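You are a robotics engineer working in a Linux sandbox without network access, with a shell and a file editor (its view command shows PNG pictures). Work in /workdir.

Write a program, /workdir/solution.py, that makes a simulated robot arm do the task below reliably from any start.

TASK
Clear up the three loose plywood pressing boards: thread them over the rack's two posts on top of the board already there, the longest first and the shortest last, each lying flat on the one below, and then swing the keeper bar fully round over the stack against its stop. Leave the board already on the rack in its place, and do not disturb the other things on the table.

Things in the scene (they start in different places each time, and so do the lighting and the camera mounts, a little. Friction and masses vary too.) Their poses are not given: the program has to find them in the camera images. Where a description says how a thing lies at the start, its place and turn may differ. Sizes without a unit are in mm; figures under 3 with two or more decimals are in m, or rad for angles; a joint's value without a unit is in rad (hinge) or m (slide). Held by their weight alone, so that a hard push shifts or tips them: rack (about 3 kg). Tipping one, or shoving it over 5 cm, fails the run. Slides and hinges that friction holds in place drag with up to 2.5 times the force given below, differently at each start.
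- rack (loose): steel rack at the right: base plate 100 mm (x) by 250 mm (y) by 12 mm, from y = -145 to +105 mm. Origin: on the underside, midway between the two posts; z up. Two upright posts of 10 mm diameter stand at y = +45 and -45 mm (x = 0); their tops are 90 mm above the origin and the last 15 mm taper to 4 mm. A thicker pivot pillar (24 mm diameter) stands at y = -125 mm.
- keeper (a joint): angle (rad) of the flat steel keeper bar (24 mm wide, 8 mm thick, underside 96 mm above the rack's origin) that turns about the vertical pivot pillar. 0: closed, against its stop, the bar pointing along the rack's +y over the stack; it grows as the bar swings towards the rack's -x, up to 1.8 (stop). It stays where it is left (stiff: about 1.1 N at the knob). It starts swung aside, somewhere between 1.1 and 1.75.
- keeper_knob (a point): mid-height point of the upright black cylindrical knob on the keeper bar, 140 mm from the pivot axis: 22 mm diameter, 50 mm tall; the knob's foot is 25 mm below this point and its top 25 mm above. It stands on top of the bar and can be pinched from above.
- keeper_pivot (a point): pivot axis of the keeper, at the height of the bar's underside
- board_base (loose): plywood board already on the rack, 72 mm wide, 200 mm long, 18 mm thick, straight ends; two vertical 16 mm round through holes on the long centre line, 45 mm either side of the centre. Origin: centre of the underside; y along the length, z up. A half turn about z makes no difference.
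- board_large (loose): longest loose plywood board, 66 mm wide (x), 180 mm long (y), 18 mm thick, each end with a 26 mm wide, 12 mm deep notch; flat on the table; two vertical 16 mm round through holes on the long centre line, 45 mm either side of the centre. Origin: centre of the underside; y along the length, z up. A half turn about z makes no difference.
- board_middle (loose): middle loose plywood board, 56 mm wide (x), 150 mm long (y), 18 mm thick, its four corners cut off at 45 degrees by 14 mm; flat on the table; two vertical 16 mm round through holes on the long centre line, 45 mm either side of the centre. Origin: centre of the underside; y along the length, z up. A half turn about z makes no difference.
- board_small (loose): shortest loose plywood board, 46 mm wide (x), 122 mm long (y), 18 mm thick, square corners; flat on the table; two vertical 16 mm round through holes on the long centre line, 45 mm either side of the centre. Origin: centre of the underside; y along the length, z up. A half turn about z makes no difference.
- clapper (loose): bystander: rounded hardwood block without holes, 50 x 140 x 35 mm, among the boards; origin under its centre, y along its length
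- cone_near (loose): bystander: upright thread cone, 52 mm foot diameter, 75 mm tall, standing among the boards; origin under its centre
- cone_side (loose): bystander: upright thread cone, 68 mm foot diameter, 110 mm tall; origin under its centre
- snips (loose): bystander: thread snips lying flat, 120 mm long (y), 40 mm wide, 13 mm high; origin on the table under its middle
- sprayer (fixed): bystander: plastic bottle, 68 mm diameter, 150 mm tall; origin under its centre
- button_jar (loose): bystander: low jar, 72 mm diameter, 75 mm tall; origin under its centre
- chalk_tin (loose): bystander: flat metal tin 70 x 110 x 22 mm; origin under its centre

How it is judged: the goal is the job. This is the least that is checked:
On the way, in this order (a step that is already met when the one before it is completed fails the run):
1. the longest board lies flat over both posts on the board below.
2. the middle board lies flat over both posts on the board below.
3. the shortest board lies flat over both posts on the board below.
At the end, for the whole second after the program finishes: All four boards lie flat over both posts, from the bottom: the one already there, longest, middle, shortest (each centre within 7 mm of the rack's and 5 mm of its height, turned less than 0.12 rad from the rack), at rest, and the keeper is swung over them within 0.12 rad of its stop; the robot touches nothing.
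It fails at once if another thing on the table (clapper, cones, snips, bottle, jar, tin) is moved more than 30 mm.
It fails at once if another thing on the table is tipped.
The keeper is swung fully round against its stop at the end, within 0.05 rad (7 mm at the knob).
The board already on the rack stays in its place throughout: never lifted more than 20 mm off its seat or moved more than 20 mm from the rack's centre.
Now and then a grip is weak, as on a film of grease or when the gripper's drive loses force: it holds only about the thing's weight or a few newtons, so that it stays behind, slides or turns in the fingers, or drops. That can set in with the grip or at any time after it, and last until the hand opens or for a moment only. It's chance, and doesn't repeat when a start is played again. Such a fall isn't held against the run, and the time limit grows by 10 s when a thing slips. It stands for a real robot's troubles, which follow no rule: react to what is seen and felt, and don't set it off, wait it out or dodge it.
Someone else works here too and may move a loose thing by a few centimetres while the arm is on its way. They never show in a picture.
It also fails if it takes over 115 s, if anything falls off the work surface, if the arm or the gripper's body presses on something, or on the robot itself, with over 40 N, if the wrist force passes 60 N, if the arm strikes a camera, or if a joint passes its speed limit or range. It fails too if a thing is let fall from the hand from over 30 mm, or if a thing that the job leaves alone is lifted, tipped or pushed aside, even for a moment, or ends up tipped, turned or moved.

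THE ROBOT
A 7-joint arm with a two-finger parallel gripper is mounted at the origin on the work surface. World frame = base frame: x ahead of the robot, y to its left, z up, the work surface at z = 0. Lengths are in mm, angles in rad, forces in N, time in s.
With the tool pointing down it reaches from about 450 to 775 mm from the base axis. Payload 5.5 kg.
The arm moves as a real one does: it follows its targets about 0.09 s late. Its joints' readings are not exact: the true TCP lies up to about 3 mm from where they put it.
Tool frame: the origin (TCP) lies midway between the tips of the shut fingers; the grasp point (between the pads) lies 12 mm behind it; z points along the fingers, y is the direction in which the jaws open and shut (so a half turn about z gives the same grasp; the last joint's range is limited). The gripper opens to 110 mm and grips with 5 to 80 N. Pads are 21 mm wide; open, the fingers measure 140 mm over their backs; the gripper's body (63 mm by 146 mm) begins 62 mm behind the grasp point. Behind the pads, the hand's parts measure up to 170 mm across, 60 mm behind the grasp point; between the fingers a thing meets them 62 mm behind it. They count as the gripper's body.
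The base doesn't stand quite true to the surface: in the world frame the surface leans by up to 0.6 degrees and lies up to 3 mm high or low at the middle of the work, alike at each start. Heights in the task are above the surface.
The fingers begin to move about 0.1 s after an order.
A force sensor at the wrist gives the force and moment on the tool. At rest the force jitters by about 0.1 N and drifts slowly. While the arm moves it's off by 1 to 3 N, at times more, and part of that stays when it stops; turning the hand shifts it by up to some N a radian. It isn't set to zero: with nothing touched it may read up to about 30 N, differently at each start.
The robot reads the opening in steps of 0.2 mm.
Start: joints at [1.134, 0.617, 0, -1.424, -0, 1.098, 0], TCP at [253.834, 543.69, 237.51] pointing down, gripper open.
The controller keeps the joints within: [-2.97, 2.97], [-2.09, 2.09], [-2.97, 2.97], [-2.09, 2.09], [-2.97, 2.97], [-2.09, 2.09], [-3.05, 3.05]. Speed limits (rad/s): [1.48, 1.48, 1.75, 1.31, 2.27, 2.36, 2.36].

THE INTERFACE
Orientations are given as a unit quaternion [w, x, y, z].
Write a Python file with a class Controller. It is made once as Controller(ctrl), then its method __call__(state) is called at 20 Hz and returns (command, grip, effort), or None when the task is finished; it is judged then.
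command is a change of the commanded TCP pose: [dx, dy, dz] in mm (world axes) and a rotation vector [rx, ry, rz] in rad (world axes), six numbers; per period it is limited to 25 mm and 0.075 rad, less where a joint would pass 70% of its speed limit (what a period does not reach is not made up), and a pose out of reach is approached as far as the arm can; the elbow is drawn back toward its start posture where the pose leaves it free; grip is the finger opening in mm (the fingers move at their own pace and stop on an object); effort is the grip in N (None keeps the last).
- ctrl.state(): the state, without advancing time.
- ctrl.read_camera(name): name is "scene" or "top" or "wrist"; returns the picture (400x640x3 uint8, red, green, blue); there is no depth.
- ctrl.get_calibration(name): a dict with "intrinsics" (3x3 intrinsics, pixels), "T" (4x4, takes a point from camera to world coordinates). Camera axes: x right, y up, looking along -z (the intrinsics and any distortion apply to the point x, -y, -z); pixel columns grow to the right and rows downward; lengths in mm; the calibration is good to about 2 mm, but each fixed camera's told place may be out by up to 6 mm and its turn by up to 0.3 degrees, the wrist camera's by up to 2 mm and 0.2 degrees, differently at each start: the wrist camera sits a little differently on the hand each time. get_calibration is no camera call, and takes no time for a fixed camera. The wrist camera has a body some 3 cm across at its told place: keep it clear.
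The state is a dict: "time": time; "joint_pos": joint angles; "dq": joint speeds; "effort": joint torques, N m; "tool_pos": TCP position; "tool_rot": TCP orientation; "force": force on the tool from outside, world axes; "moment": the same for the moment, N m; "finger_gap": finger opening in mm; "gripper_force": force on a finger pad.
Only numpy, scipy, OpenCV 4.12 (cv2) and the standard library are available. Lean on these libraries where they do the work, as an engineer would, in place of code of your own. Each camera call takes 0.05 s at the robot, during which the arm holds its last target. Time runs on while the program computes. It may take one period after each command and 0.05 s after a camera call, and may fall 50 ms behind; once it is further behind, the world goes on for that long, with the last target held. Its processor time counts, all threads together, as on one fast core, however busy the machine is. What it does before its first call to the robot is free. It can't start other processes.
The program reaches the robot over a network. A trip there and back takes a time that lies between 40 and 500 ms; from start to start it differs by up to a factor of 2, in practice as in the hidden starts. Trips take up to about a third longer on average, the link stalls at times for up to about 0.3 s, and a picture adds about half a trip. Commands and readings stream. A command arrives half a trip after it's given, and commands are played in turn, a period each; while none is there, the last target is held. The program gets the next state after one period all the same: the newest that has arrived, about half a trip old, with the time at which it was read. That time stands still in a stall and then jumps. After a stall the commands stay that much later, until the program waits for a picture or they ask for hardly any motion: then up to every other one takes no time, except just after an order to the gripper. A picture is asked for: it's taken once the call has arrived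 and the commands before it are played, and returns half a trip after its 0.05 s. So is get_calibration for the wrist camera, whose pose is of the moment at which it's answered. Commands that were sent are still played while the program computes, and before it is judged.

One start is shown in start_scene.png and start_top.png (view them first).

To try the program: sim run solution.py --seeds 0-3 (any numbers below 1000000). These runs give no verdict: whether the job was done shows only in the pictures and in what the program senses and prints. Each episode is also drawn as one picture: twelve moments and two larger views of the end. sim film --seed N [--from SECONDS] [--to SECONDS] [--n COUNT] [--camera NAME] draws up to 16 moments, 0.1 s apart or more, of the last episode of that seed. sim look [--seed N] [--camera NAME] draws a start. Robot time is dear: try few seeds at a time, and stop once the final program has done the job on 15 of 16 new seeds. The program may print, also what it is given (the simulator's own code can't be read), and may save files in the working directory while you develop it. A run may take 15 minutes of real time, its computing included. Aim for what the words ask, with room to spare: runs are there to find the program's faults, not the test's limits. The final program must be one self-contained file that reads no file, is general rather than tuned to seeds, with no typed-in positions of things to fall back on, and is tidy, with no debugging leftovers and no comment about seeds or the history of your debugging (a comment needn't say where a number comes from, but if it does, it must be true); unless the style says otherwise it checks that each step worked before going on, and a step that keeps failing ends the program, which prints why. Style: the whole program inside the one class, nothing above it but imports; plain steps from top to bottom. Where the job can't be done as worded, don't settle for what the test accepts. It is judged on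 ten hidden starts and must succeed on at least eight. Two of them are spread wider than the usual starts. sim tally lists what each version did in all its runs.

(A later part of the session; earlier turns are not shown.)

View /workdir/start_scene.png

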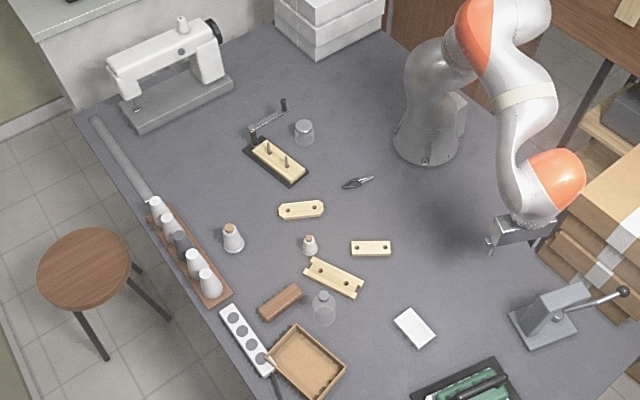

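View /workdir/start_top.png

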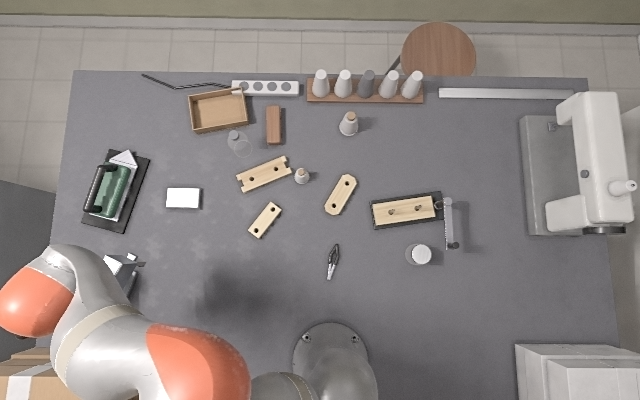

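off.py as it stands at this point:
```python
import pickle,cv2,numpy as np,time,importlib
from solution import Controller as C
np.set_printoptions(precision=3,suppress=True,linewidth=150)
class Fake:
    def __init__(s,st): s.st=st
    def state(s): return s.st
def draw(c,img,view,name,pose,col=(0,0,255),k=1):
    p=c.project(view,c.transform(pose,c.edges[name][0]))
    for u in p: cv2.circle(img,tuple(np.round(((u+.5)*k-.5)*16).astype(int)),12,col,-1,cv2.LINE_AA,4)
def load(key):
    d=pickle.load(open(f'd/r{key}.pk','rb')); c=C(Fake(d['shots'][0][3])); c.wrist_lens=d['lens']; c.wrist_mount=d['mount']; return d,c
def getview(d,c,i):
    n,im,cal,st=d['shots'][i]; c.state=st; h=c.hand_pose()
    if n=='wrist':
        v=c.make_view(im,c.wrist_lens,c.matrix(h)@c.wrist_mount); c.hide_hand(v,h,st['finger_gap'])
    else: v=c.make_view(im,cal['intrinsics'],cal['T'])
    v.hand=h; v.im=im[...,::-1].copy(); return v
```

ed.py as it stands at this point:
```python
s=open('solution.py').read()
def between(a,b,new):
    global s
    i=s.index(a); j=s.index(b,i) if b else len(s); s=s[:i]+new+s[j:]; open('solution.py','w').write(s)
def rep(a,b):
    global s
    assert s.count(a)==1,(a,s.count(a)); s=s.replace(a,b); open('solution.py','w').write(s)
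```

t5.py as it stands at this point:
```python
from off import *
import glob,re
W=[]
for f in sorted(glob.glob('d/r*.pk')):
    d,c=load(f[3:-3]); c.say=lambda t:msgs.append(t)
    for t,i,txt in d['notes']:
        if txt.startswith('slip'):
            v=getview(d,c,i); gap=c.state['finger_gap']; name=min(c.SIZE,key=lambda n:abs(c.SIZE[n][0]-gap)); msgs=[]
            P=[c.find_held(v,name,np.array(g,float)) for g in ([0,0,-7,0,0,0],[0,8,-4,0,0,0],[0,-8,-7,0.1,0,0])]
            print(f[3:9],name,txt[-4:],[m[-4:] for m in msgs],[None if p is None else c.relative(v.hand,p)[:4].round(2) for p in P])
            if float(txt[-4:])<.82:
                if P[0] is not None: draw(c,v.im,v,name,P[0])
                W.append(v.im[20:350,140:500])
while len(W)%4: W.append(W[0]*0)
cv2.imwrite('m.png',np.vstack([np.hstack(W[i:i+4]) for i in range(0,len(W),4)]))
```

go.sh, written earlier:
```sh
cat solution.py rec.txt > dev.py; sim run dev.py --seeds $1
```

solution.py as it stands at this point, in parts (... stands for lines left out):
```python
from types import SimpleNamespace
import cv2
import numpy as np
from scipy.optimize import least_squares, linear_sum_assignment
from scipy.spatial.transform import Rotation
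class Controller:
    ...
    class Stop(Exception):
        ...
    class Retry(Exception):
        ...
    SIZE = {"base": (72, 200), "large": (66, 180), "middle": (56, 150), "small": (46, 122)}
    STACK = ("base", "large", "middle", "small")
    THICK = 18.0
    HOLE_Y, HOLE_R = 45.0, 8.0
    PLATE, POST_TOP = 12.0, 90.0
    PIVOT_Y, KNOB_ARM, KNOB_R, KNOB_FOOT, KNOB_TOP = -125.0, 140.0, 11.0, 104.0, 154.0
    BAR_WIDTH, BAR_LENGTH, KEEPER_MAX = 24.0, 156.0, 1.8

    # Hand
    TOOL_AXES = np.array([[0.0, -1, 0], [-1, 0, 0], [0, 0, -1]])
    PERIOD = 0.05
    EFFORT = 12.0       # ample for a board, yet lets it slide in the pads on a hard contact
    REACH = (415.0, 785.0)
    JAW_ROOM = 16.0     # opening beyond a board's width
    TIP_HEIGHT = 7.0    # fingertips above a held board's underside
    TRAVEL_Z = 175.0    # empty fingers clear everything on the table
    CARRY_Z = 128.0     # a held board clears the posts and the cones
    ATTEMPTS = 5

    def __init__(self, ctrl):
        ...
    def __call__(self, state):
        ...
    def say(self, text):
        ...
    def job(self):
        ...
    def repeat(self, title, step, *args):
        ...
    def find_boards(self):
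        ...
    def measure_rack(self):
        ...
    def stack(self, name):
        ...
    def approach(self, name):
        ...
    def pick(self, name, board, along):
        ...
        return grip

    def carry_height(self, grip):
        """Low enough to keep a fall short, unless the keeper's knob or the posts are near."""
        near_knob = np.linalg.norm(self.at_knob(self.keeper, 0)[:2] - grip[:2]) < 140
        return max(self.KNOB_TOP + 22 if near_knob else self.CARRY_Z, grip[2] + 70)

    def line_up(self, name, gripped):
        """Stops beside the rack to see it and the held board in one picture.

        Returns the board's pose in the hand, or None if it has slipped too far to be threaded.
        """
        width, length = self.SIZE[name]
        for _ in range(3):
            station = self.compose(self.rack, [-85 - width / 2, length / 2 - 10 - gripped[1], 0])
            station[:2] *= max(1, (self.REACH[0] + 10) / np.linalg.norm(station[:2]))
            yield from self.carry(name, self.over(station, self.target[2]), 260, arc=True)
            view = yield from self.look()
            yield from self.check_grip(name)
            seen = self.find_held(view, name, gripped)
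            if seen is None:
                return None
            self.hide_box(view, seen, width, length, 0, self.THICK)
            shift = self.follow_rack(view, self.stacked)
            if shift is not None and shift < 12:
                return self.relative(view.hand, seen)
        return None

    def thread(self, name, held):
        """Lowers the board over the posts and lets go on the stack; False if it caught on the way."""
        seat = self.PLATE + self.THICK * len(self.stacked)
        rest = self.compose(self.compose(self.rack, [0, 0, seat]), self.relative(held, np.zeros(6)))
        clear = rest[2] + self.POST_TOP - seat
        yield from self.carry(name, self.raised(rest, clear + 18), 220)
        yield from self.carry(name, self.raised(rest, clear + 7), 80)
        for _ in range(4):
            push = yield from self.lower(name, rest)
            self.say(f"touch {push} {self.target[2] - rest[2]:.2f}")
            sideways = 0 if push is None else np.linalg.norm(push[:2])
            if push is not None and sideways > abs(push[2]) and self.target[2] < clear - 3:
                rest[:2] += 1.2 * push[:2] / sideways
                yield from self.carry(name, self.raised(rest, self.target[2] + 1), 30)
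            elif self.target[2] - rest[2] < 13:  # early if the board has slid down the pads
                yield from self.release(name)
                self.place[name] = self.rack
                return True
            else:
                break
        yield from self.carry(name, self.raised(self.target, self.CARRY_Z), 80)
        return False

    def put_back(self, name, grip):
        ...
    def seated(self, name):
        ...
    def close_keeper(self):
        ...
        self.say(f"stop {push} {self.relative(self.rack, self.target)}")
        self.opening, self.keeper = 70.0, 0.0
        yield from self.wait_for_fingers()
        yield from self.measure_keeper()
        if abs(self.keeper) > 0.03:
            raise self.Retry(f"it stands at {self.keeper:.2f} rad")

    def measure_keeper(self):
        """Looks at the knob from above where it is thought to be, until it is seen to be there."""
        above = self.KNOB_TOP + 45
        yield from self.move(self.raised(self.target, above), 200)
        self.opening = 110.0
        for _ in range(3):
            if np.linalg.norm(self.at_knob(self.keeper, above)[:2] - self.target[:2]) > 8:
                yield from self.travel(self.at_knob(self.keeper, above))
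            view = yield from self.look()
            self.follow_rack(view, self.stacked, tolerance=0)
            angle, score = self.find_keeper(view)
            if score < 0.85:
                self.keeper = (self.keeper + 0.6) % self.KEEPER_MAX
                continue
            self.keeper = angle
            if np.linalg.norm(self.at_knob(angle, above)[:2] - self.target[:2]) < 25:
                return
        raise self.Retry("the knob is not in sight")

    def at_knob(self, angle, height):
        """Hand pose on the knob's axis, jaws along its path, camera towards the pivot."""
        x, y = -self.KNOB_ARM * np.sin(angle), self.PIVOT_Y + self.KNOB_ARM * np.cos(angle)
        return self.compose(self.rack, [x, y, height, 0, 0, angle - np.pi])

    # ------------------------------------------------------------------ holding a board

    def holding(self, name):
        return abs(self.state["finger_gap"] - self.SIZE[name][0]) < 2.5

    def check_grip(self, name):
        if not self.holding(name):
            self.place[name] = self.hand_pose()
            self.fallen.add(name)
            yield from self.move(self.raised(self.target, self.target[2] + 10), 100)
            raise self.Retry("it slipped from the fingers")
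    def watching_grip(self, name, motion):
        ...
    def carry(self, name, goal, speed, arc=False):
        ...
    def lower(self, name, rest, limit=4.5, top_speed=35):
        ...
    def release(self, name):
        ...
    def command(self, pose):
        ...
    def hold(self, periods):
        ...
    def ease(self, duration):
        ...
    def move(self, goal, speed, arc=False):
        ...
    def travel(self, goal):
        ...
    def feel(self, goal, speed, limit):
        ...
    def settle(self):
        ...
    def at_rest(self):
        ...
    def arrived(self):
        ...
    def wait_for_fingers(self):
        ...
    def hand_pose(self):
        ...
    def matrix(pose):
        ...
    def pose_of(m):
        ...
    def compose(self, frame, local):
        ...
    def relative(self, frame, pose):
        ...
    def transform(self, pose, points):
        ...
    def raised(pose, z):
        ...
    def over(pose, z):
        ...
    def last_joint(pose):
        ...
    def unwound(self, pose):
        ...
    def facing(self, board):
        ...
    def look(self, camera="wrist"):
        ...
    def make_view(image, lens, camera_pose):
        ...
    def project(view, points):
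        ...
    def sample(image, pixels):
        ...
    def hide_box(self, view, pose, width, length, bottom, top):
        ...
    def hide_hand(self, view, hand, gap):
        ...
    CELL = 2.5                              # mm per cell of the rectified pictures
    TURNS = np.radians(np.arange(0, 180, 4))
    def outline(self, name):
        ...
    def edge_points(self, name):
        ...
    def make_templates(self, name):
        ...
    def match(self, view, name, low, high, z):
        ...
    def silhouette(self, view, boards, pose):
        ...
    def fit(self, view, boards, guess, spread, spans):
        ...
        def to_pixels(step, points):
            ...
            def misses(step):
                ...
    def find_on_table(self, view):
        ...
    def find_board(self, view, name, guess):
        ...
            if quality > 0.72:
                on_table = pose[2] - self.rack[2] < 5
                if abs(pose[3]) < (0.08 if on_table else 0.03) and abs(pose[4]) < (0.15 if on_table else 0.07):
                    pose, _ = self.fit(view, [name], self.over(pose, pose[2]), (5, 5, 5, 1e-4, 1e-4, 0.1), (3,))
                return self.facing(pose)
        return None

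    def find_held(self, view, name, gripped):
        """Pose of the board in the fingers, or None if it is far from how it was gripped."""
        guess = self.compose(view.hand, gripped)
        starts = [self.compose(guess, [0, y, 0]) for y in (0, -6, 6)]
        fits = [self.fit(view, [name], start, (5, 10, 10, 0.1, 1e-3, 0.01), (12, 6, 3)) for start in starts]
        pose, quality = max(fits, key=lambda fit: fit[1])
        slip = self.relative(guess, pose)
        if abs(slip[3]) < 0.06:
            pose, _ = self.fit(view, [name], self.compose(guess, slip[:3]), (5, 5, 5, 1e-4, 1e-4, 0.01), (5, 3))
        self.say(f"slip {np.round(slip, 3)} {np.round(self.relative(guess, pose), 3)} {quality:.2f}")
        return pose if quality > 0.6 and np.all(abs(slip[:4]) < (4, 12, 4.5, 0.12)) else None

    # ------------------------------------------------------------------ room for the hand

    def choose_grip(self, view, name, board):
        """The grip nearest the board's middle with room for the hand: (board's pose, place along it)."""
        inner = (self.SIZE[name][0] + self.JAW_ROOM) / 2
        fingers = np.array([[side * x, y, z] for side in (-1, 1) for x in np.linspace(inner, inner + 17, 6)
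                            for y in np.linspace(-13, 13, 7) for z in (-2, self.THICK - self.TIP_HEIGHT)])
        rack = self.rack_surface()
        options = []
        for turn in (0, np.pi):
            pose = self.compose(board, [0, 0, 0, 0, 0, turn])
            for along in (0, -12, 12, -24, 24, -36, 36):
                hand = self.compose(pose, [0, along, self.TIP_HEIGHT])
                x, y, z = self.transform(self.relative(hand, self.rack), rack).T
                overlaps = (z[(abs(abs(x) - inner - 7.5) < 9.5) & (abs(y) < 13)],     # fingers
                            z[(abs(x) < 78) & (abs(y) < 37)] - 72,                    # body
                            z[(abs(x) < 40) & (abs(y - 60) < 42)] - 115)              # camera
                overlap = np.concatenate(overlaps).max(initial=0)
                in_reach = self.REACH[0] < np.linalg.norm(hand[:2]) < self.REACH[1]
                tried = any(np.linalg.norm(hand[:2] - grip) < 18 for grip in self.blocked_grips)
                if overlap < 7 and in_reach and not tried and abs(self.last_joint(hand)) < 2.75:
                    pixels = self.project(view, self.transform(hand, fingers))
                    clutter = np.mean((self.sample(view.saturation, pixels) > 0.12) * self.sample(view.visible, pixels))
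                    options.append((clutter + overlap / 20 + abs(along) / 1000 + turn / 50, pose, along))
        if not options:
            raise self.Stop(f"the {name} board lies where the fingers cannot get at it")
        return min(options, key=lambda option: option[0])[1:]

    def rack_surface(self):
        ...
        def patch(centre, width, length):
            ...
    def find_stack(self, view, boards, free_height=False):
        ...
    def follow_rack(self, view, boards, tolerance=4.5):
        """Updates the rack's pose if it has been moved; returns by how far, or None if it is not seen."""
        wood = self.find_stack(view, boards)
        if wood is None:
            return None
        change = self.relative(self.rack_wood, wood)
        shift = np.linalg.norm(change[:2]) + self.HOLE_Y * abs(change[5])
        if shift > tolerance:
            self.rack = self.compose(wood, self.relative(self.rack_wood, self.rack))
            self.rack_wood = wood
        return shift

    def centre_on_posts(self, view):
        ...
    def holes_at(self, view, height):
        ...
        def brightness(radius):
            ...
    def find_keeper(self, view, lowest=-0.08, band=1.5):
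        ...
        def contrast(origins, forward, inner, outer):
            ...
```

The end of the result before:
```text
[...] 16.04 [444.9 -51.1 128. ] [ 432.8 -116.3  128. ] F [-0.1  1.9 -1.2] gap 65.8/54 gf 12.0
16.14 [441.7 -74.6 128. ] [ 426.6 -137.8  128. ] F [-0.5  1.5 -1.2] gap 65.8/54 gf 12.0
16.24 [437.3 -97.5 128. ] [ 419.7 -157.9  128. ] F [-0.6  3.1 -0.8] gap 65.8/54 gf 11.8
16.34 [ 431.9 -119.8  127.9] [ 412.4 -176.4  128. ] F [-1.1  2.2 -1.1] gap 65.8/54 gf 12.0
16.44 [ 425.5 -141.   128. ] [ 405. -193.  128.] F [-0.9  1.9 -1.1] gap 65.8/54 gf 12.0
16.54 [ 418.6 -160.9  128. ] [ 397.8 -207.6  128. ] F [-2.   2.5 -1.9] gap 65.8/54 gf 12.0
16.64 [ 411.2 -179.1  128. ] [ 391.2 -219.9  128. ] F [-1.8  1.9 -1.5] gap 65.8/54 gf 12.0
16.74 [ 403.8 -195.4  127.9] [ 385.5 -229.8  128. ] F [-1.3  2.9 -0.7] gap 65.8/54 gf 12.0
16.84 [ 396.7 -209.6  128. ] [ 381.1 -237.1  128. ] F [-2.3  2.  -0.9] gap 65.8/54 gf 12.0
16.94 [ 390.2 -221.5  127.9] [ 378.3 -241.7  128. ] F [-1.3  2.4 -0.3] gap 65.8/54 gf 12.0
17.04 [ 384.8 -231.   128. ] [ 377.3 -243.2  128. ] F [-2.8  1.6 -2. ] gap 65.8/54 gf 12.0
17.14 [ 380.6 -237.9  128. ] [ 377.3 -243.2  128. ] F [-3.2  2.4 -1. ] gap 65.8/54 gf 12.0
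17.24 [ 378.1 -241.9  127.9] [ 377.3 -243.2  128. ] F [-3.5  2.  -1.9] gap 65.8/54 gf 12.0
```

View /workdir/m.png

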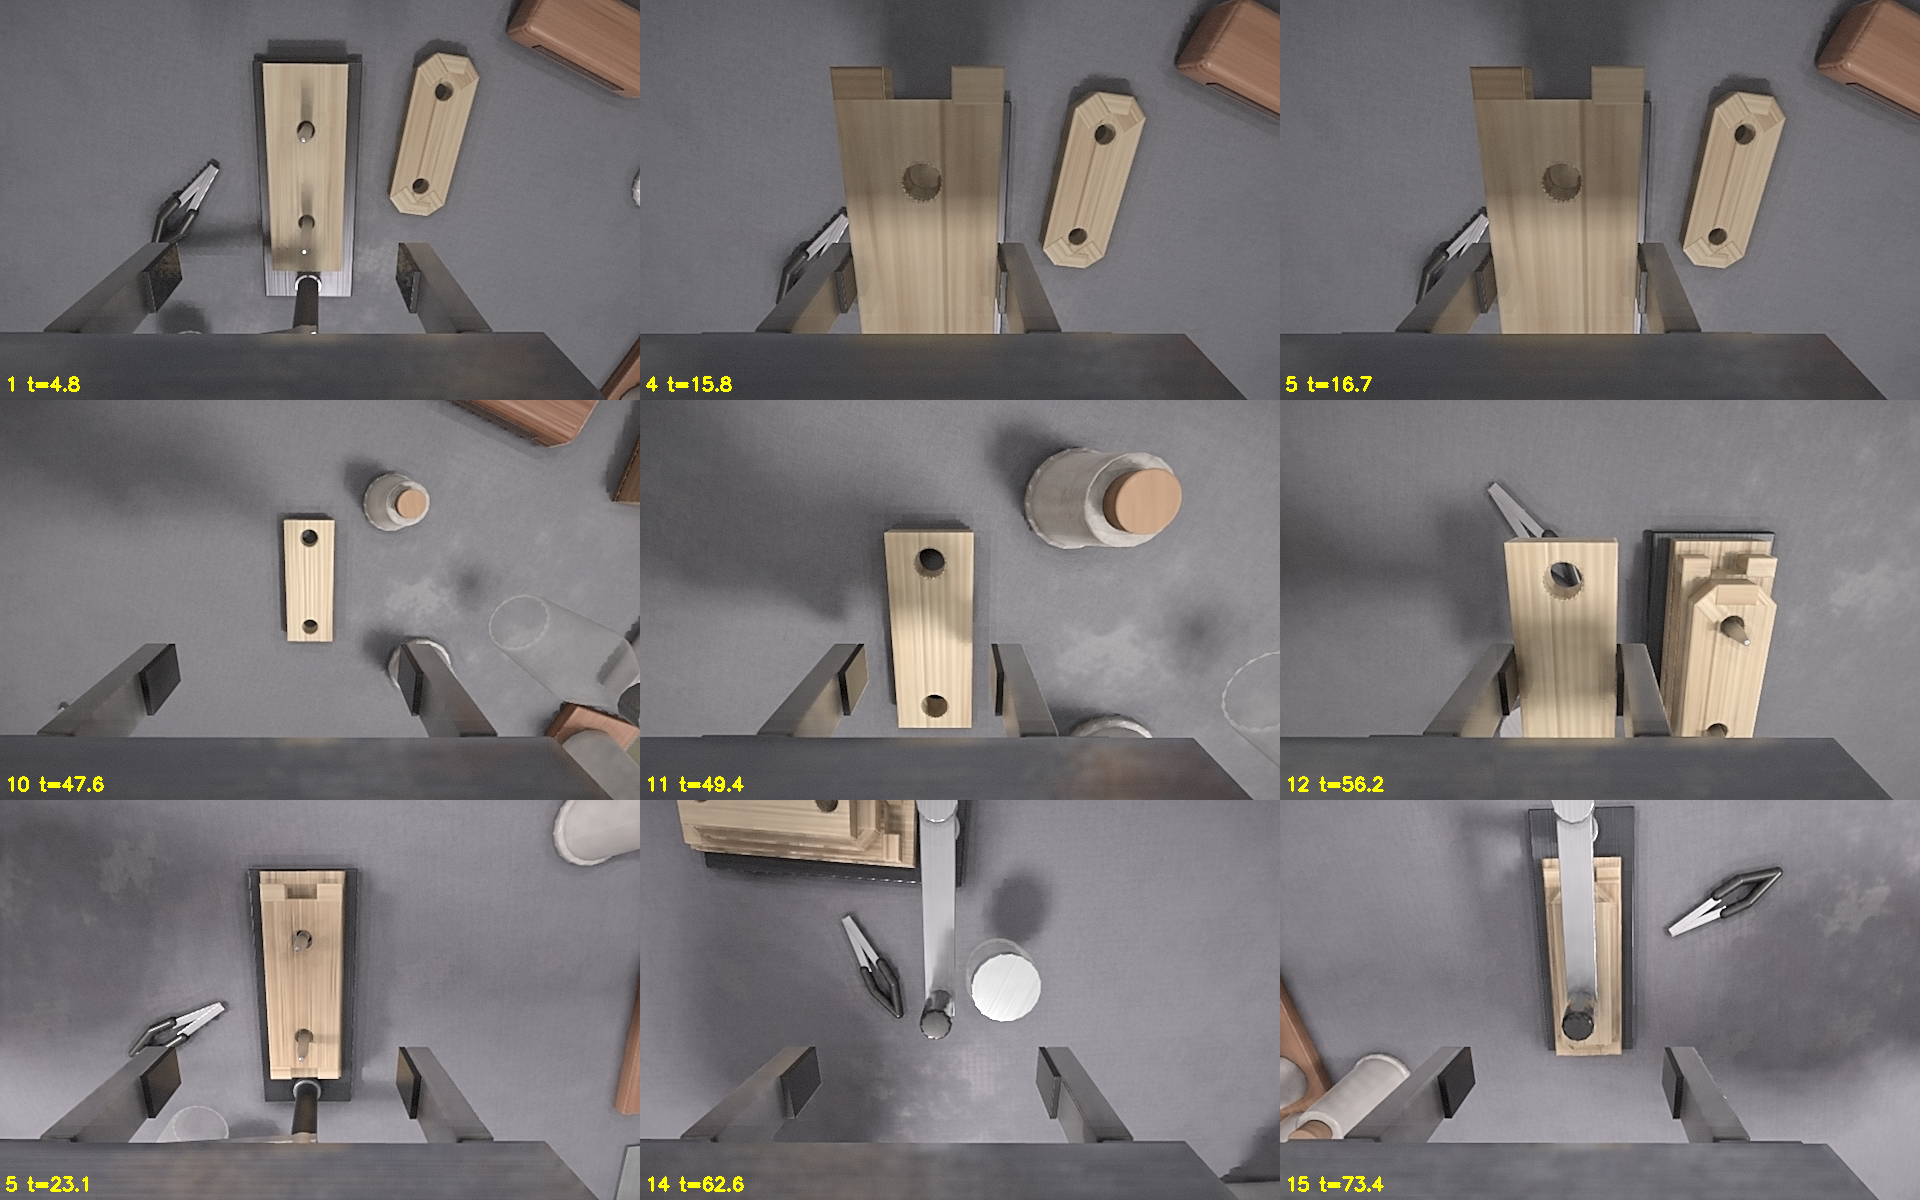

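```bash
cd /workdir; seq 80 159 | while read s; do f=$(sim look --seed $s --camera top | awk '{print $2}'); mv $f looks/top_$s.png; done
cat > t10.py <<'E'
from off import *
shots,log=pickle.load(open('d/probe.pk','rb'))
c=C(Fake(shots[0][3])); cal=shots[0][2]; c.say=lambda t:0
sift=cv2.SIFT_create(); g=lambda im:cv2.resize(cv2.cvtColor(im,6),None,fx=2,fy=2)
k0,d0=sift.detectAndCompute(g(cv2.imread('looks/top_0.png')),None); R=[]
for s in range(160):
    im=cv2.imread(f'looks/top_{s}.png'); k,d=sift.detectAndCompute(g(im),None)
    m=[a for a,b in cv2.BFMatcher().knnMatch(d,d0,k=2) if a.distance<.75*b.distance]
    H,inl=cv2.findHomography(np.array([k[a.queryIdx].pt for a in m])/2,np.array([k0[a.trainIdx].pt for a in m])/2,cv2.RANSAC,2)
    w=cv2.warpPerspective(im,H,(640,400),flags=cv2.INTER_CUBIC,borderMode=cv2.BORDER_REPLICATE)
    v=c.make_view(w[...,::-1],cal['intrinsics'],cal['T']); F=c.find_on_table(v)
    if len(F)<4: print(s,'missing',F); continue
    b=F['base']; b[5]=np.arctan(np.tan(b[5])); r=[np.hypot(*F[n][:2]) for n in c.STACK]
    piv=c.compose(b,[0,-125,0]); rel=[c.relative(b,F[n])[:2] for n in c.STACK[1:]]
    R.append((s,r[0],min(r[1:]),max(r[1:]),np.hypot(*piv[:2])-140,b[5],c.last_joint(b),min(np.hypot(*x) for x in rel),min(np.hypot(x[0]+125,x[1]+61) for x in rel)))
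R=np.array(R)
for j,n in enumerate('rack minb maxb knob yaw q7 board-rack board-knob'.split(),1):
    o=np.argsort(R[:,j]); print(n,[(int(R[i,0]),round(float(R[i,j]),2 if j in(5,6) else 0)) for i in list(o[:5])+list(o[-4:])])
print(R[[0,1,2,3,7,53],:4])
E
python3 t10.py
```

```text
8 missing {'large': array([645.  , -97.5 ,   0.  ,   0.  ,   0.  ,   0.14]), 'middle': array([722.5  ,  87.5  ,   0.   ,   0.   ,   0.   ,   1.815]), 'small': array([610.   , 230.   ,   0.   ,   0.   ,   0.   ,   2.443])}
12 missing {'large': array([555.   ,  50.   ,   0.   ,   0.   ,   0.   ,   1.745]), 'middle': array([370.   , -90.   ,   0.   ,   0.   ,   0.   ,   0.419]), 'small': array([ 382.5  , -120.   ,    0.   ,    0.   ,    0.   ,    0.489])}
14 missing {'base': array([ 717.5  , -127.5  ,   12.   ,    0.   ,    0.   ,    0.279]), 'large': array([690.   , -20.   ,   0.   ,   0.   ,   0.   ,   0.279]), 'small': array([615.   , 227.5  ,   0.   ,   0.   ,   0.   ,   0.279])}
15 missing {'middle': array([ 295.   , -295.   ,    0.   ,    0.   ,    0.   ,    3.002]), 'small': array([ 252.5  , -192.5  ,    0.   ,    0.   ,    0.   ,    2.234])}
20 missing {'middle': array([687.5  ,  15.   ,   0.   ,   0.   ,   0.   ,   2.164]), 'small': array([ 652.5, -165. ,    0. ,    0. ,    0. ,    0. ])}
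21 missing {'base': array([597.5  , 377.5  ,  12.   ,   0.   ,   0.   ,   0.209])}
23 missing {'small': array([620.   , 405.   ,   0.   ,   0.   ,   0.   ,   0.628])}
36 missing {}
38 missing {}
47 missing {'small': array([ 282.5  , -440.   ,    0.   ,    0.   ,    0.   ,    0.977])}
50 missing {}
52 missing {'large': array([780.   , 545.   ,   0.   ,   0.   ,   0.   ,   2.653]), 'middle': array([730.   , 450.   ,   0.   ,   0.   ,   0.   ,   2.653]), 'small': array([627.5  , 255.   ,   0.   ,   0.   ,   0.   ,   2.653])}
73 missing {}
75 missing {'small': array([557.5  , 165.   ,   0.   ,   0.   ,   0.   ,   0.209])}
76 missing {}
79 missing {'large': array([ 602.5  , -152.5  ,    0.   ,    0.   ,    0.   ,    2.793]), 'middle': array([ 617.5  , -117.5  ,    0.   ,    0.   ,    0.   ,    2.862]), 'small': array([645.   , 392.5  ,   0.   ,   0.   ,   0.   ,   0.838])}
80 missing {}
82 missing {}
85 missing {}
88 missing {'middle': array([552.5  ,  40.   ,   0.   ,   0.   ,   0.   ,   3.072]), 'small': array([697.5  , 185.   ,   0.   ,   0.   ,   0.   ,   2.025])}
102 missing {'base': array([562.5  , 350.   ,  12.   ,   0.   ,   0.   ,   2.723]), 'middle': array([640.   , 222.5  ,   0.   ,   0.   ,   0.   ,   2.932]), 'small': array([600.   ,  47.5  ,   0.   ,   0.   ,   0.   ,   2.932])}
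108 missing {'base': array([ 537.5  , -195.   ,   12.   ,    0.   ,    0.   ,    0.489]), 'large': array([ 557.5  , -232.5  ,    0.   ,    0.   ,    0.   ,    0.489]), 'small': array([525.   ,  42.5  ,   0.   ,   0.   ,   0.   ,   1.606])}
111 missing {'base': array([760.   , 305.   ,  12.   ,   0.   ,   0.   ,   2.583]), 'large': array([697.5  , 200.   ,   0.   ,   0.   ,   0.   ,   2.583]), 'small': array([ 495.   , -125.   ,    0.   ,    0.   ,    0.   ,    2.583])}
134 missing {'large': array([717.5  , 217.5  ,   0.   ,   0.   ,   0.   ,   2.234]), 'middle': array([645.   , -25.   ,   0.   ,   0.   ,   0.   ,   0.279]), 'small': array([552.5  , 342.5  ,   0.   ,   0.   ,   0.   ,   2.234])}
137 missing {}
140 missing {}
143 missing {'base': array([300.   , 402.5  ,  12.   ,   0.   ,   0.   ,   1.536]), 'large': array([ 322.5  , -132.5  ,    0.   ,    0.   ,    0.   ,    0.279])}
149 missing {'base': array([ 627.5 , -117.5 ,   12.  ,    0.  ,    0.  ,    0.14]), 'large': array([437.5  , 115.   ,   0.   ,   0.   ,   0.   ,   3.002]), 'small': array([722.5  ,  57.5  ,   0.   ,   0.   ,   0.   ,   1.466])}
152 missing {}
rack [(60, 356.0), (84, 374.0), (115, 385.0), (53, 449.0), (48, 497.0), (93, 696.0), (141, 698.0), (68, 700.0), (7, 710.0)]
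minb [(60, 349.0), (115, 394.0), (154, 399.0), (117, 423.0), (65, 425.0), (42, 620.0), (19, 653.0), (28, 681.0), (27, 719.0)]
maxb [(60, 402.0), (115, 562.0), (157, 570.0), (89, 576.0), (113, 578.0), (19, 744.0), (28, 746.0), (98, 746.0), (159, 796.0)]
knob [(84, 127.0), (60, 207.0), (115, 348.0), (53, 372.0), (109, 418.0), (66, 582.0), (10, 582.0), (43, 585.0), (68, 610.0)]
yaw [(84, -1.54), (27, -0.98), (28, -0.56), (60, -0.42), (19, -0.28), (99, 0.28), (115, 0.91), (154, 1.05), (110, 1.54)]
q7 [(110, -3.0), (154, -2.71), (115, -2.46), (142, -2.38), (116, -2.37), (60, -1.33), (28, -0.71), (27, -0.39), (84, 0.45)]
board-rack [(27, 50.0), (60, 70.0), (68, 70.0), (69, 78.0), (53, 115.0), (46, 433.0), (44, 433.0), (133, 448.0), (72, 479.0)]
board-knob [(115, 15.0), (110, 33.0), (154, 39.0), (60, 129.0), (65, 129.0), (46, 505.0), (133, 511.0), (51, 515.0), (44, 518.0)]
[[  0.    626.443 493.286 725.039]
 [  1.    546.26  445.028 623.077]
 [  2.    694.285 502.842 687.082]
 [  3.    597.207 493.058 705.873]
 [  7.    709.582 429.607 663.932]
 [ 65.    691.421 425.448 640.317]]
```

```bash
cd /workdir; python3 - <<'E'
s=open('t10.py').read()
a=s.index("sift=");b=s.index("for s in")
s=s[:a]+'''def g(im,sg):
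    x=np.log(cv2.cvtColor(im,6).astype(np.float32)+20); x=cv2.GaussianBlur(x,(0,0),sg)-cv2.GaussianBlur(x,(0,0),4*sg); return x
im0=cv2.imread('looks/top_0.png'); R=[]; mask=np.ones((400,640),np.uint8); mask[110:290,170:470]=0; mask[240:,:280]=0
'''+s[b:]
a=s.index("; k,d=sift");b=s.index("    v=c.make")
s=s[:a]+'''
    H=np.eye(3,dtype=np.float32)
    try:
        for sg in (10,5,2):
            cc,H=cv2.findTransformECC(g(im0,sg),g(im,sg),H,cv2.MOTION_HOMOGRAPHY,(3,25,1e-4),mask,1)
    except cv2.error: continue
    if cc<.45: continue
    w=cv2.warpPerspective(im,H,(640,400),flags=cv2.INTER_CUBIC|cv2.WARP_INVERSE_MAP,borderMode=cv2.BORDER_REPLICATE)
'''+s[b:]
s=s.replace("print(R[[0,1,2,3,7,53],:4])","print(len(R),R[np.isin(R[:,0],[1,2,3,7,53]),:4])")
open('t10.py','w').write(s)
E
python3 t10.py
```

```text
rack [(53, 446.0), (60, 479.0), (152, 486.0), (48, 497.0), (109, 516.0), (2, 694.0), (93, 696.0), (141, 700.0), (7, 710.0)]
minb [(95, 423.0), (43, 425.0), (138, 425.0), (7, 427.0), (56, 427.0), (60, 575.0), (99, 596.0), (35, 596.0), (85, 610.0)]
maxb [(80, 569.0), (157, 569.0), (15, 576.0), (153, 576.0), (89, 576.0), (0, 725.0), (134, 725.0), (30, 726.0), (24, 727.0)]
knob [(53, 377.0), (109, 399.0), (152, 405.0), (60, 416.0), (48, 427.0), (45, 579.0), (66, 581.0), (10, 582.0), (43, 583.0)]
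yaw [(52, -0.35), (0, -0.28), (4, -0.28), (2, -0.28), (15, -0.28), (126, 0.28), (138, 0.28), (142, 0.28), (135, 0.28)]
q7 [(142, -2.39), (116, -2.38), (97, -2.34), (45, -2.31), (99, -2.28), (2, -1.53), (118, -1.51), (7, -1.5), (52, -1.45)]
board-rack [(53, 124.0), (96, 176.0), (82, 179.0), (150, 184.0), (73, 185.0), (49, 430.0), (51, 431.0), (133, 446.0), (72, 478.0)]
board-knob [(96, 134.0), (7, 160.0), (138, 164.0), (141, 177.0), (52, 179.0), (49, 503.0), (133, 508.0), (51, 515.0), (42, 523.0)]
116 [[  1.    543.973 445.028 619.808]
 [  2.    694.285 502.842 687.082]
 [  3.    599.27  479.127 692.771]
 [  7.    709.582 426.651 661.598]
 [ 53.    445.793 543.628 703.145]]
```

```bash
cd /workdir; python3 - <<'E'
from ed import *
rep("    REACH = (415.0, 785.0)\n","""    NEAREST, FARTHEST = 428.0, 790.0    # the wrist's distance from the base axis, with room to spare
    WRIST, GRASP = 280.0, 12.0          # the wrist and the grasp point behind the TCP
""")
between("    def line_up","    def thread",'''    def line_up(self, name, gripped):
        """Stops beside the rack to see it and the held board in one picture.

        Returns the board's pose in the hand, or None if it has slipped too far to be threaded.
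        """
        width, length = self.SIZE[name]
        for _ in range(2):
            near, far = (self.compose(self.rack, [side * (85 + width / 2), length / 2 - 10 - gripped[1], 0])
                         for side in (-1, 1))
            station = near if np.linalg.norm(near[:2]) > self.NEAREST - 25 else far
            station[:2] *= max(1, self.NEAREST / np.linalg.norm(station[:2]))
            yield from self.carry(name, self.over(station, self.target[2]), 260, arc=True)
            view = yield from self.look()
            yield from self.check_grip(name)
            seen = self.find_held(view, name, gripped)
            if seen is None:
                return None
            self.hide_box(view, seen, width, length, 0, self.THICK)
            if self.follow_rack(view, self.stacked) < 12:
                break
        return self.relative(view.hand, seen)

''')
rep('''returns by how far, or None if it is not seen."""
        wood = self.find_stack(view, boards)
        if wood is None:
            return None
''','''returns by how far."""
        wood = self.find_stack(view, boards)
        if wood is None:
            self.say("the rack is not in clear sight; keeping its last pose")
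            return 0.0
''')
rep('''if it has been moved; returns''','''if it is seen to have moved; returns''')
between("    def measure_keeper","    # ------------------------------------------------------------------ holding",'''    def measure_keeper(self):
        """Looks at the knob from above where it is thought to be, until it is seen to be there."""
        above = self.KNOB_TOP + 45
        yield from self.move(self.raised(self.target, above), 200)
        self.opening = 110.0
        for _ in range(3):
            if np.linalg.norm(self.at_knob(self.keeper, above)[:2] - self.target[:2]) > 8:
                yield from self.travel(self.at_knob(self.keeper, above))
            view = yield from self.look()
            self.follow_rack(view, self.stacked, tolerance=0)
            angle, score = self.find_keeper(view)
            as_thought = abs(angle - self.keeper) < 0.08 and score > 0.6
            self.keeper = angle if as_thought or score > 0.85 else (self.keeper + 0.6) % self.KEEPER_MAX
            if as_thought:
                return
        raise self.Retry("the knob is not in sight")

    def at_knob(self, angle, height):
        """Hand pose on the knob's axis, jaws along its path, camera towards the pivot.

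        Where the knob passes close to the base, the hand leans back to keep the wrist within reach.
        """
        x, y = -self.KNOB_ARM * np.sin(angle), self.PIVOT_Y + self.KNOB_ARM * np.cos(angle)
        grasp = self.compose(self.rack, [x, y, height + self.GRASP, 0, 0, angle - np.pi])
        distance = np.linalg.norm(grasp[:2])
        outward = self.matrix(grasp)[:2, 1] @ grasp[:2] / distance
        lean = np.clip((self.NEAREST - distance) / max(outward, 0.5) / (self.WRIST - self.GRASP), 0, 0.45)
        return self.compose(self.compose(grasp, [0, 0, 0, -lean, 0, 0]), [0, 0, -self.GRASP])

''')
between("    def find_held","    # ------------------------------------------------------------------ room",'''    def find_held(self, view, name, gripped):
        """Pose of the board in the fingers, or None if it is far from how it was gripped.

        A turn between the pads shows only faintly, so it is fitted only if a level board does not match.
        """
        guess = self.compose(view.hand, gripped)
        for turn, good in ((1e-4, 0.75), (0.1, 0.6)):
            fits = [self.fit(view, [name], self.compose(guess, [0, y, 0]), (5, 10, 10, turn, 1e-4, 0.01), (12, 6, 3))
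                    for y in (0, -6, 6)]
            pose, quality = max(fits, key=lambda fit: fit[1])
            slip = self.relative(guess, pose)
            self.say(f"slip {np.round(slip, 3)} {quality:.2f}")
            if quality > good and np.all(abs(slip[:4]) < (4, 12, 5.5, 0.15)):
                return pose
        return None

''')
rep('''                in_reach = self.REACH[0] < np.linalg.norm(hand[:2]) < self.REACH[1]
''','''                distance = np.linalg.norm(hand[:2])
                strain = max(0, self.NEAREST - 10 - distance, distance - self.FARTHEST)
''')
rep("overlap < 7 and in_reach and","overlap < 7 and strain < 18 and")
rep("clutter + overlap / 20 +","clutter + overlap / 20 + strain / 100 +")
E
python3 t5.py | cut -c1-150 | awk '{print $1,$2,$4,$5,$6,$7,$8,$9,$10,$11,$12,$13,$14,$15,$16}' | tail -42; sh go.sh 53,41,152 > out.txt;  grep -Ev "tip|\] (base|large|middle|small) \[|done" out.txt
```

```text
321096 middle ['0.98', '0.98', '0.74', '1.00'] [array([ 0.54, -0. , -7.05, -0. ]), array([ 0.55,
321096 small ['0.96', '0.94', '0.78'] [array([ 0.64, 0.09, -6.99, -0. ]), array([ 0.67, 0.11, -6.92,
328690 large ['0.96', '0.95', '0.71', '0.96'] [array([-0.01, 0.02, -7.39, 0. ]), array([-0.01, 0.02, -7.4 ,
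328690 middle ['0.98', '0.98', '0.79'] [array([-0.17, -0.05, -7.39, -0. ]), array([-0.17, -0.04, -7.39, -0. ]),
328690 small ['0.92', '0.92', '0.71', '0.90'] [array([-0.11, 0.2 , -6.97, -0. ]), array([-0.08, 0.22, -6.92,
328690 small ['0.90', '0.90', '0.71', '0.94'] [array([-0.05, 0.28, -6.93, -0. ]), array([-0.04, 0.28, -6.91, -0.
334637 large ['0.99', '0.99', '0.75', '0.99'] [array([ 0.35, 0.09, -7.31, -0. ]), array([ 0.35, 0.09,
334637 middle ['0.94', '0.96', '0.80', '1.00'] [array([ 0.32, 0.25, -7.06, -0. ]), array([ 0.26, 0.58,
334637 middle ['0.95', '0.95', '0.95', '0.78', '0.96'] [array([ 0.35, 0.43, -11.31, -0. ]), None, array([
334637 small ['0.98', '0.94', '0.76'] [array([ 0.37, 0.39, -6.63, -0. ]), array([ 0.37, 0.37, -6.7
337266 large ['0.93', '0.92', '0.64', '0.92'] [array([-0.45, 0.13, -7.11, -0. ]), array([-0.42, 0.12, -7.08, -0.
337266 middle ['0.96', '0.96', '0.77', '0.94'] [array([-0.39, -0.03, -6.95, -0. ]), array([-0.38, -0.03, -6.94, -0.
337266 small ['0.96', '0.96', '0.71', '0.96'] [array([-0.36, 0.41, -6.92, -0. ]), array([-0.35, 0.41, -6.91, -0.
339083 large ['0.95', '0.95', '0.95', '0.72', '0.95'] [array([ -1.14, 0.17, -10.59, -0. ]), None, array([-1.04,
339083 middle ['0.98', '0.96', '0.66', '0.96'] [array([-1.12, 0.54, -7. , -0. ]), array([-1.11, 0.54, -7.04,
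339083 small ['0.96', '0.96', '0.73', '0.96'] [array([-1.12, 0.4 , -6.68, -0. ]), array([-1.11, 0.4 ,
340204 large ['0.96', '1.00', '0.70', '0.96'] [array([-0.1 , -0.09, -7.08, 0. ]), array([-0.17, 0.05, -7.04,
340204 large ['0.99', '0.99', '0.71', '0.97'] [array([-0.12, -0.08, -7.04, 0. ]), array([-0.12, -0.08, -7.04, 0.
340204 large ['0.96', '0.96', '0.70', '0.96'] [array([-0.12, -0.1 , -7.06, 0. ]), array([-0.12, -0.1 ,
340204 large ['0.97', '1.00', '0.70', '0.97'] [array([-0.12, -0.07, -7.07, 0. ]), array([-0.16, -0.02, -7.05, 0.
340204 large ['0.97', '1.00', '0.70', '0.97'] [array([-0.11, -0.08, -7.03, 0. ]), array([-0.15, 0. , -7.06,
340204 large ['0.99', '0.99', '0.68', '0.97'] [array([-0.13, -0.07, -7.03, 0. ]), array([-0.16, 0.09, -6.99, 0.
340204 large ['0.97', '1.00', '0.71', '0.97'] [array([-0.14, -0.09, -7.02, 0. ]), array([-0.17, 0.01, -7.03, 0.
340204 large ['0.96', '1.00', '0.71', '0.96'] [array([-0.11, -0.09, -7. , 0. ]), array([-0.17, -0.04, -7.03,
340204 large ['0.97', '1.00', '0.72', '0.97'] [array([-0.09, -0.08, -6.98, 0. ]), array([-0.17, 0.03, -7.06, 0.
340204 large ['0.97', '0.99', '0.71', '0.96'] [array([-0.11, -0.08, -7.06, 0. ]), array([-0.17, 0.09, -7.08, 0.
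340204 large ['0.96', '0.96', '0.70', '0.96'] [array([-0.12, -0.08, -7.11, 0. ]), array([-0.12, -0.08, -7.1 ,
340204 large ['0.96', '1.00', '0.70', '0.96'] [array([-0.11, -0.08, -7.07, 0. ]), array([-0.16, 0.01, -7.08, 0.
340627 large ['0.88', '0.96', '0.65', '0.87'] [array([-0.75, 0.01, -7.3 , 0. ]), array([-0.75, 0.46, -7.22,
340627 middle ['0.87', '0.87', '0.70', '0.88'] [array([-0.92, 0.14, -7.77, -0. ]), array([-0.87, 0.12, -7.55, -0.
340627 small ['0.75', '0.79', '0.73', '0.79', '0.78'] [array([-0.41, 0.21, -5.72, -0.04]), array([-0.25, 0.12, -5.07, -0.05]),
342057 large ['0.96', '0.96', '0.62', '0.96'] [array([ 0.24, -0.07, -7.08, 0. ]), array([ 0.22, -0.05,
342057 middle ['0.98', '0.98', '0.77', '1.00'] [array([ 0.28, 0.01, -7. , -0. ]), array([ 0.28,
342057 small ['1.00', '1.00', '0.84'] [array([ 0.34, 0.34, -6.65, -0. ]), array([ 0.37, 0.53, -6.57,
347049 large ['0.99', '0.99', '0.66', '0.99'] [array([-1.25, 0.11, -7.33, -0. ]), array([-1.24, 0.11, -7.33, -0.
347049 large ['0.96', '0.96', '0.66', '0.96'] [array([-1.23, -0.02, -7.23, -0. ]), array([-1.23, -0.02, -7.24, -0.
347049 middle ['0.96', '0.94', '0.73', '0.96'] [array([-1.14, 0.02, -7.01, -0. ]), array([-1.13, 0.02, -6.99, -0.
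347049 small ['0.94', '0.89', '0.75', '0.94'] [array([-1.19, 0.09, -7.04, -0. ]), array([-1.2 , 0.09, -7.06,
347049 small ['0.98', '0.98', '0.96', '0.96', '0.71', '0.98'] [None, None, None]    
347965 large ['0.94', '0.92', '0.70', '0.91'] [array([ 0.63, 0.02, -7.33, 0. ]), array([ 0.64, 0.01,
347965 middle ['1.00', '1.00', '0.86', '0.98'] [array([ 0.7 , 0.05, -7.23, -0. ]), array([ 0.71,
347965 small ['0.96', '0.96', '0.80'] [array([ 0.71, 0.51, -7.14, -0. ]), array([ 0.69, 0.51, -7.18,
seed 53: ran (73.28 s, 3.01 s of it while the program computed)
  peaks (forces smoothed over 0.04 s; joint_speed as a share of its limit): {'wrist_N': 23.93, 'joint_speed': 0.49}
  printed:
    [  0.6 s] keeper 1.760 0.85 knob -0.11 next 0.47 bar 1.756 0.97 0.39
    saved 340204
    [  4.8 s] stack [ 431.214 -101.812   10.672    0.       0.       0.254] 42.2 0.96
    [ 15.3 s] slip [-0.124 -0.127 -0.039  0.     0.     0.001] 0.94
    [ 15.3 s] stack [ 431.489 -105.261   10.672    0.       0.       0.258] 16.2 0.63
    [ 21.6 s] touch [-2.349  0.811 19.976] -0.55
    [ 23.5 s] stack [ 431.115 -101.949   10.672    0.       0.       0.253] 33.3 0.93
    [ 23.5 s] holes [ 0.  0. 48.] 0.61
    [ 32.2 s] slip [-0.171 -0.036  0.01  -0.     0.     0.001] 0.83
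    [ 32.2 s] stack [ 431.737 -101.873   10.672    0.       0.       0.255] 17.9 0.80
    [ 37.8 s] touch [-2.124  0.615 12.201] -0.66
    [ 39.7 s] stack [ 431.269 -101.91    10.672    0.       0.       0.254] 36.1 0.96
    [ 39.7 s] holes [ 0.   1.  67.5] 0.58
    [ 51.5 s] slip [-0.205  0.052 -0.068 -0.     0.    -0.001] 0.90
    [ 51.5 s] stack [ 431.731 -101.721   10.672    0.       0.       0.257] 24.5 0.83
    [ 56.7 s] touch [-1.015 -1.174  8.524] -0.50
    [ 58.6 s] stack [ 431.277 -102.09    10.672    0.       0.       0.254] 37.1 0.98
    [ 58.6 s] holes [ 0.  0. 84.] 0.73
    [ 61.4 s] stack [ 433.201 -102.452   10.672    0.       0.       0.252] 22.3 0.73
    [ 61.4 s] keeper 1.752 1.64 knob 0.82 next 0.51 bar 1.752 0.82 0.44
    [ 69.9 s] stop [-3.666 -1.974  0.951] [ -0.138  15.013 123.942   0.      0.      3.134]
    [ 71.7 s] stack [ 431.91  -102.411   10.672    0.      -0.       0.252] 26.7 0.75
    [ 71.7 s] keeper 0.004 1.33 knob 0.68 next 0.41 bar -0.008 0.67 0.34
    saved 340204
seed 41: ran (78.18 s, 2.61 s of it while the program computed)
  peaks (forces smoothed over 0.04 s; joint_speed as a share of its limit): {'wrist_N': 23.26, 'joint_speed': 0.63}; upsets: ['board_large was moved 15 mm at 3.5 s']
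  printed:
    [  0.6 s] keeper 1.324 1.27 knob 0.46 next 0.43 bar 1.316 0.82 0.31
    saved 310197
    [  5.3 s] stack [ 529.723 -225.201   13.284    0.      -0.       0.192] 35.9 0.96
    [ 16.7 s] slip [ 0.235  0.092 -0.142 -0.     0.     0.001] 0.97
    [ 16.7 s] stack [ 529.632 -226.211   13.284   -0.       0.       0.191] 22.9 0.95
    [ 23.1 s] touch [-2.885  0.763  9.314] -0.71
    [ 25.2 s] stack [ 529.687 -224.953   13.284    0.      -0.       0.192] 30.8 0.94
    [ 25.2 s] holes [ 0.  -1.  46.5] 0.69
    [ 38.1 s] slip [ 0.112 -0.006 -0.219 -0.     0.    -0.   ] 0.94
    [ 38.1 s] stack [ 529.39  -226.696   13.284   -0.      -0.       0.188] 25.9 0.90
    [ 43.8 s] touch [-1.033 -0.853  5.597] -1.10
    [ 45.7 s] stack [ 529.928 -224.895   13.284    0.      -0.       0.192] 37.8 0.97
    [ 45.7 s] holes [ 0.  0. 66.] 0.76
    [ 56.4 s] slip [ 0.261  0.208  0.232 -0.     0.     0.001] 0.77
    [ 56.4 s] stack [ 529.109 -226.972   13.284   -0.      -0.       0.185] 29.1 0.86
    [ 61.5 s] touch [-4.081  1.401 16.594] -0.69
    [ 63.5 s] stack [ 529.82  -224.762   13.284   -0.      -0.       0.192] 29.4 1.00
    [ 63.5 s] holes [ 0.   0.  82.5] 0.71
    [ 66.8 s] stack [ 530.058 -227.193   13.284   -0.      -0.       0.192] 34.6 0.96
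    [ 66.8 s] keeper 1.324 1.16 knob 0.36 next 0.62 bar 1.328 0.82 0.46
    [ 74.7 s] stop [-4.546 -0.745  2.608] [  0.976  14.838 124.02   -0.     -0.      3.125]
    [ 76.6 s] stack [ 529.548 -226.075   13.284   -0.      -0.       0.188] 28.2 0.74
    [ 76.6 s] keeper 0.000 1.60 knob 0.86 next 0.70 bar 0.000 0.74 0.41
    saved 310197
seed 152: ran (76.03 s, 2.59 s of it while the program computed)
  peaks (forces smoothed over 0.04 s; joint_speed as a share of its limit): {'wrist_N': 21.98, 'joint_speed': 0.49}; upsets: ['board_large was moved 19 mm at 3.5 s']
  printed:
    [  0.7 s] keeper 1.296 1.59 knob 0.70 next 0.64 bar 1.296 0.89 0.38
    saved 325227
    [  5.2 s] stack [ 449.19  -187.252   13.04     0.       0.       0.016] 29.9 0.96
    [ 14.6 s] slip [ 0.955 -0.1    0.199 -0.     0.    -0.001] 0.95
    [ 14.6 s] stack [ 449.109 -186.611   13.04     0.       0.       0.021] 15.6 0.90
    [ 20.9 s] touch [-0.826  0.717 12.947] -0.59
    [ 23.0 s] stack [ 449.278 -187.318   13.04     0.       0.       0.017] 36.4 0.95
    [ 23.0 s] holes [ 0.   0.  46.5] 0.67
    [ 34.1 s] slip [ 0.838  0.035  0.012 -0.    -0.    -0.001] 0.91
    [ 34.1 s] stack [ 449.794 -186.681   13.04     0.       0.       0.021] 17.2 0.91
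    [ 40.0 s] touch [-3.33   1.137 18.816] -0.77
    [ 42.2 s] stack [ 449.333 -187.059   13.04     0.       0.       0.017] 34.3 0.98
    [ 42.2 s] holes [ 0.   0.  64.5] 0.76
    [ 54.6 s] slip [ 0.978  0.286  0.544 -0.     0.    -0.001] 1.00
    [ 54.6 s] stack [ 449.765 -186.762   13.04    -0.       0.       0.025] 24.8 0.96
    [ 59.8 s] touch [-1.171  0.119  6.131] -0.57
    [ 61.7 s] stack [ 449.499 -187.289   13.04     0.       0.       0.017] 30.1 1.00
    [ 61.7 s] holes [ 0.   0.  82.5] 0.77
    [ 65.2 s] stack [ 449.352 -191.148   13.04     0.       0.       0.017] 33.6 0.96
    [ 65.2 s] keeper 1.312 1.35 knob 0.55 next 0.65 bar 1.308 0.81 0.49
    [ 72.6 s] stop [-3.739 -0.285  1.446] [ -0.133  14.939 123.95    0.      0.      3.134]
    [ 74.4 s] stack [ 446.951 -189.4     13.04     0.       0.       0.013] 24.5 0.72
    [ 74.4 s] keeper 0.004 1.59 knob 0.89 next 0.63 bar 0.000 0.72 0.42
    saved 325227
seed 41 drawn, picture: /workdir/pics/film_25_41.png
seed 53 drawn, picture: /workdir/pics/film_25_53.png
seed 152 drawn, picture: /workdir/pics/film_25_152.png
3 run
```

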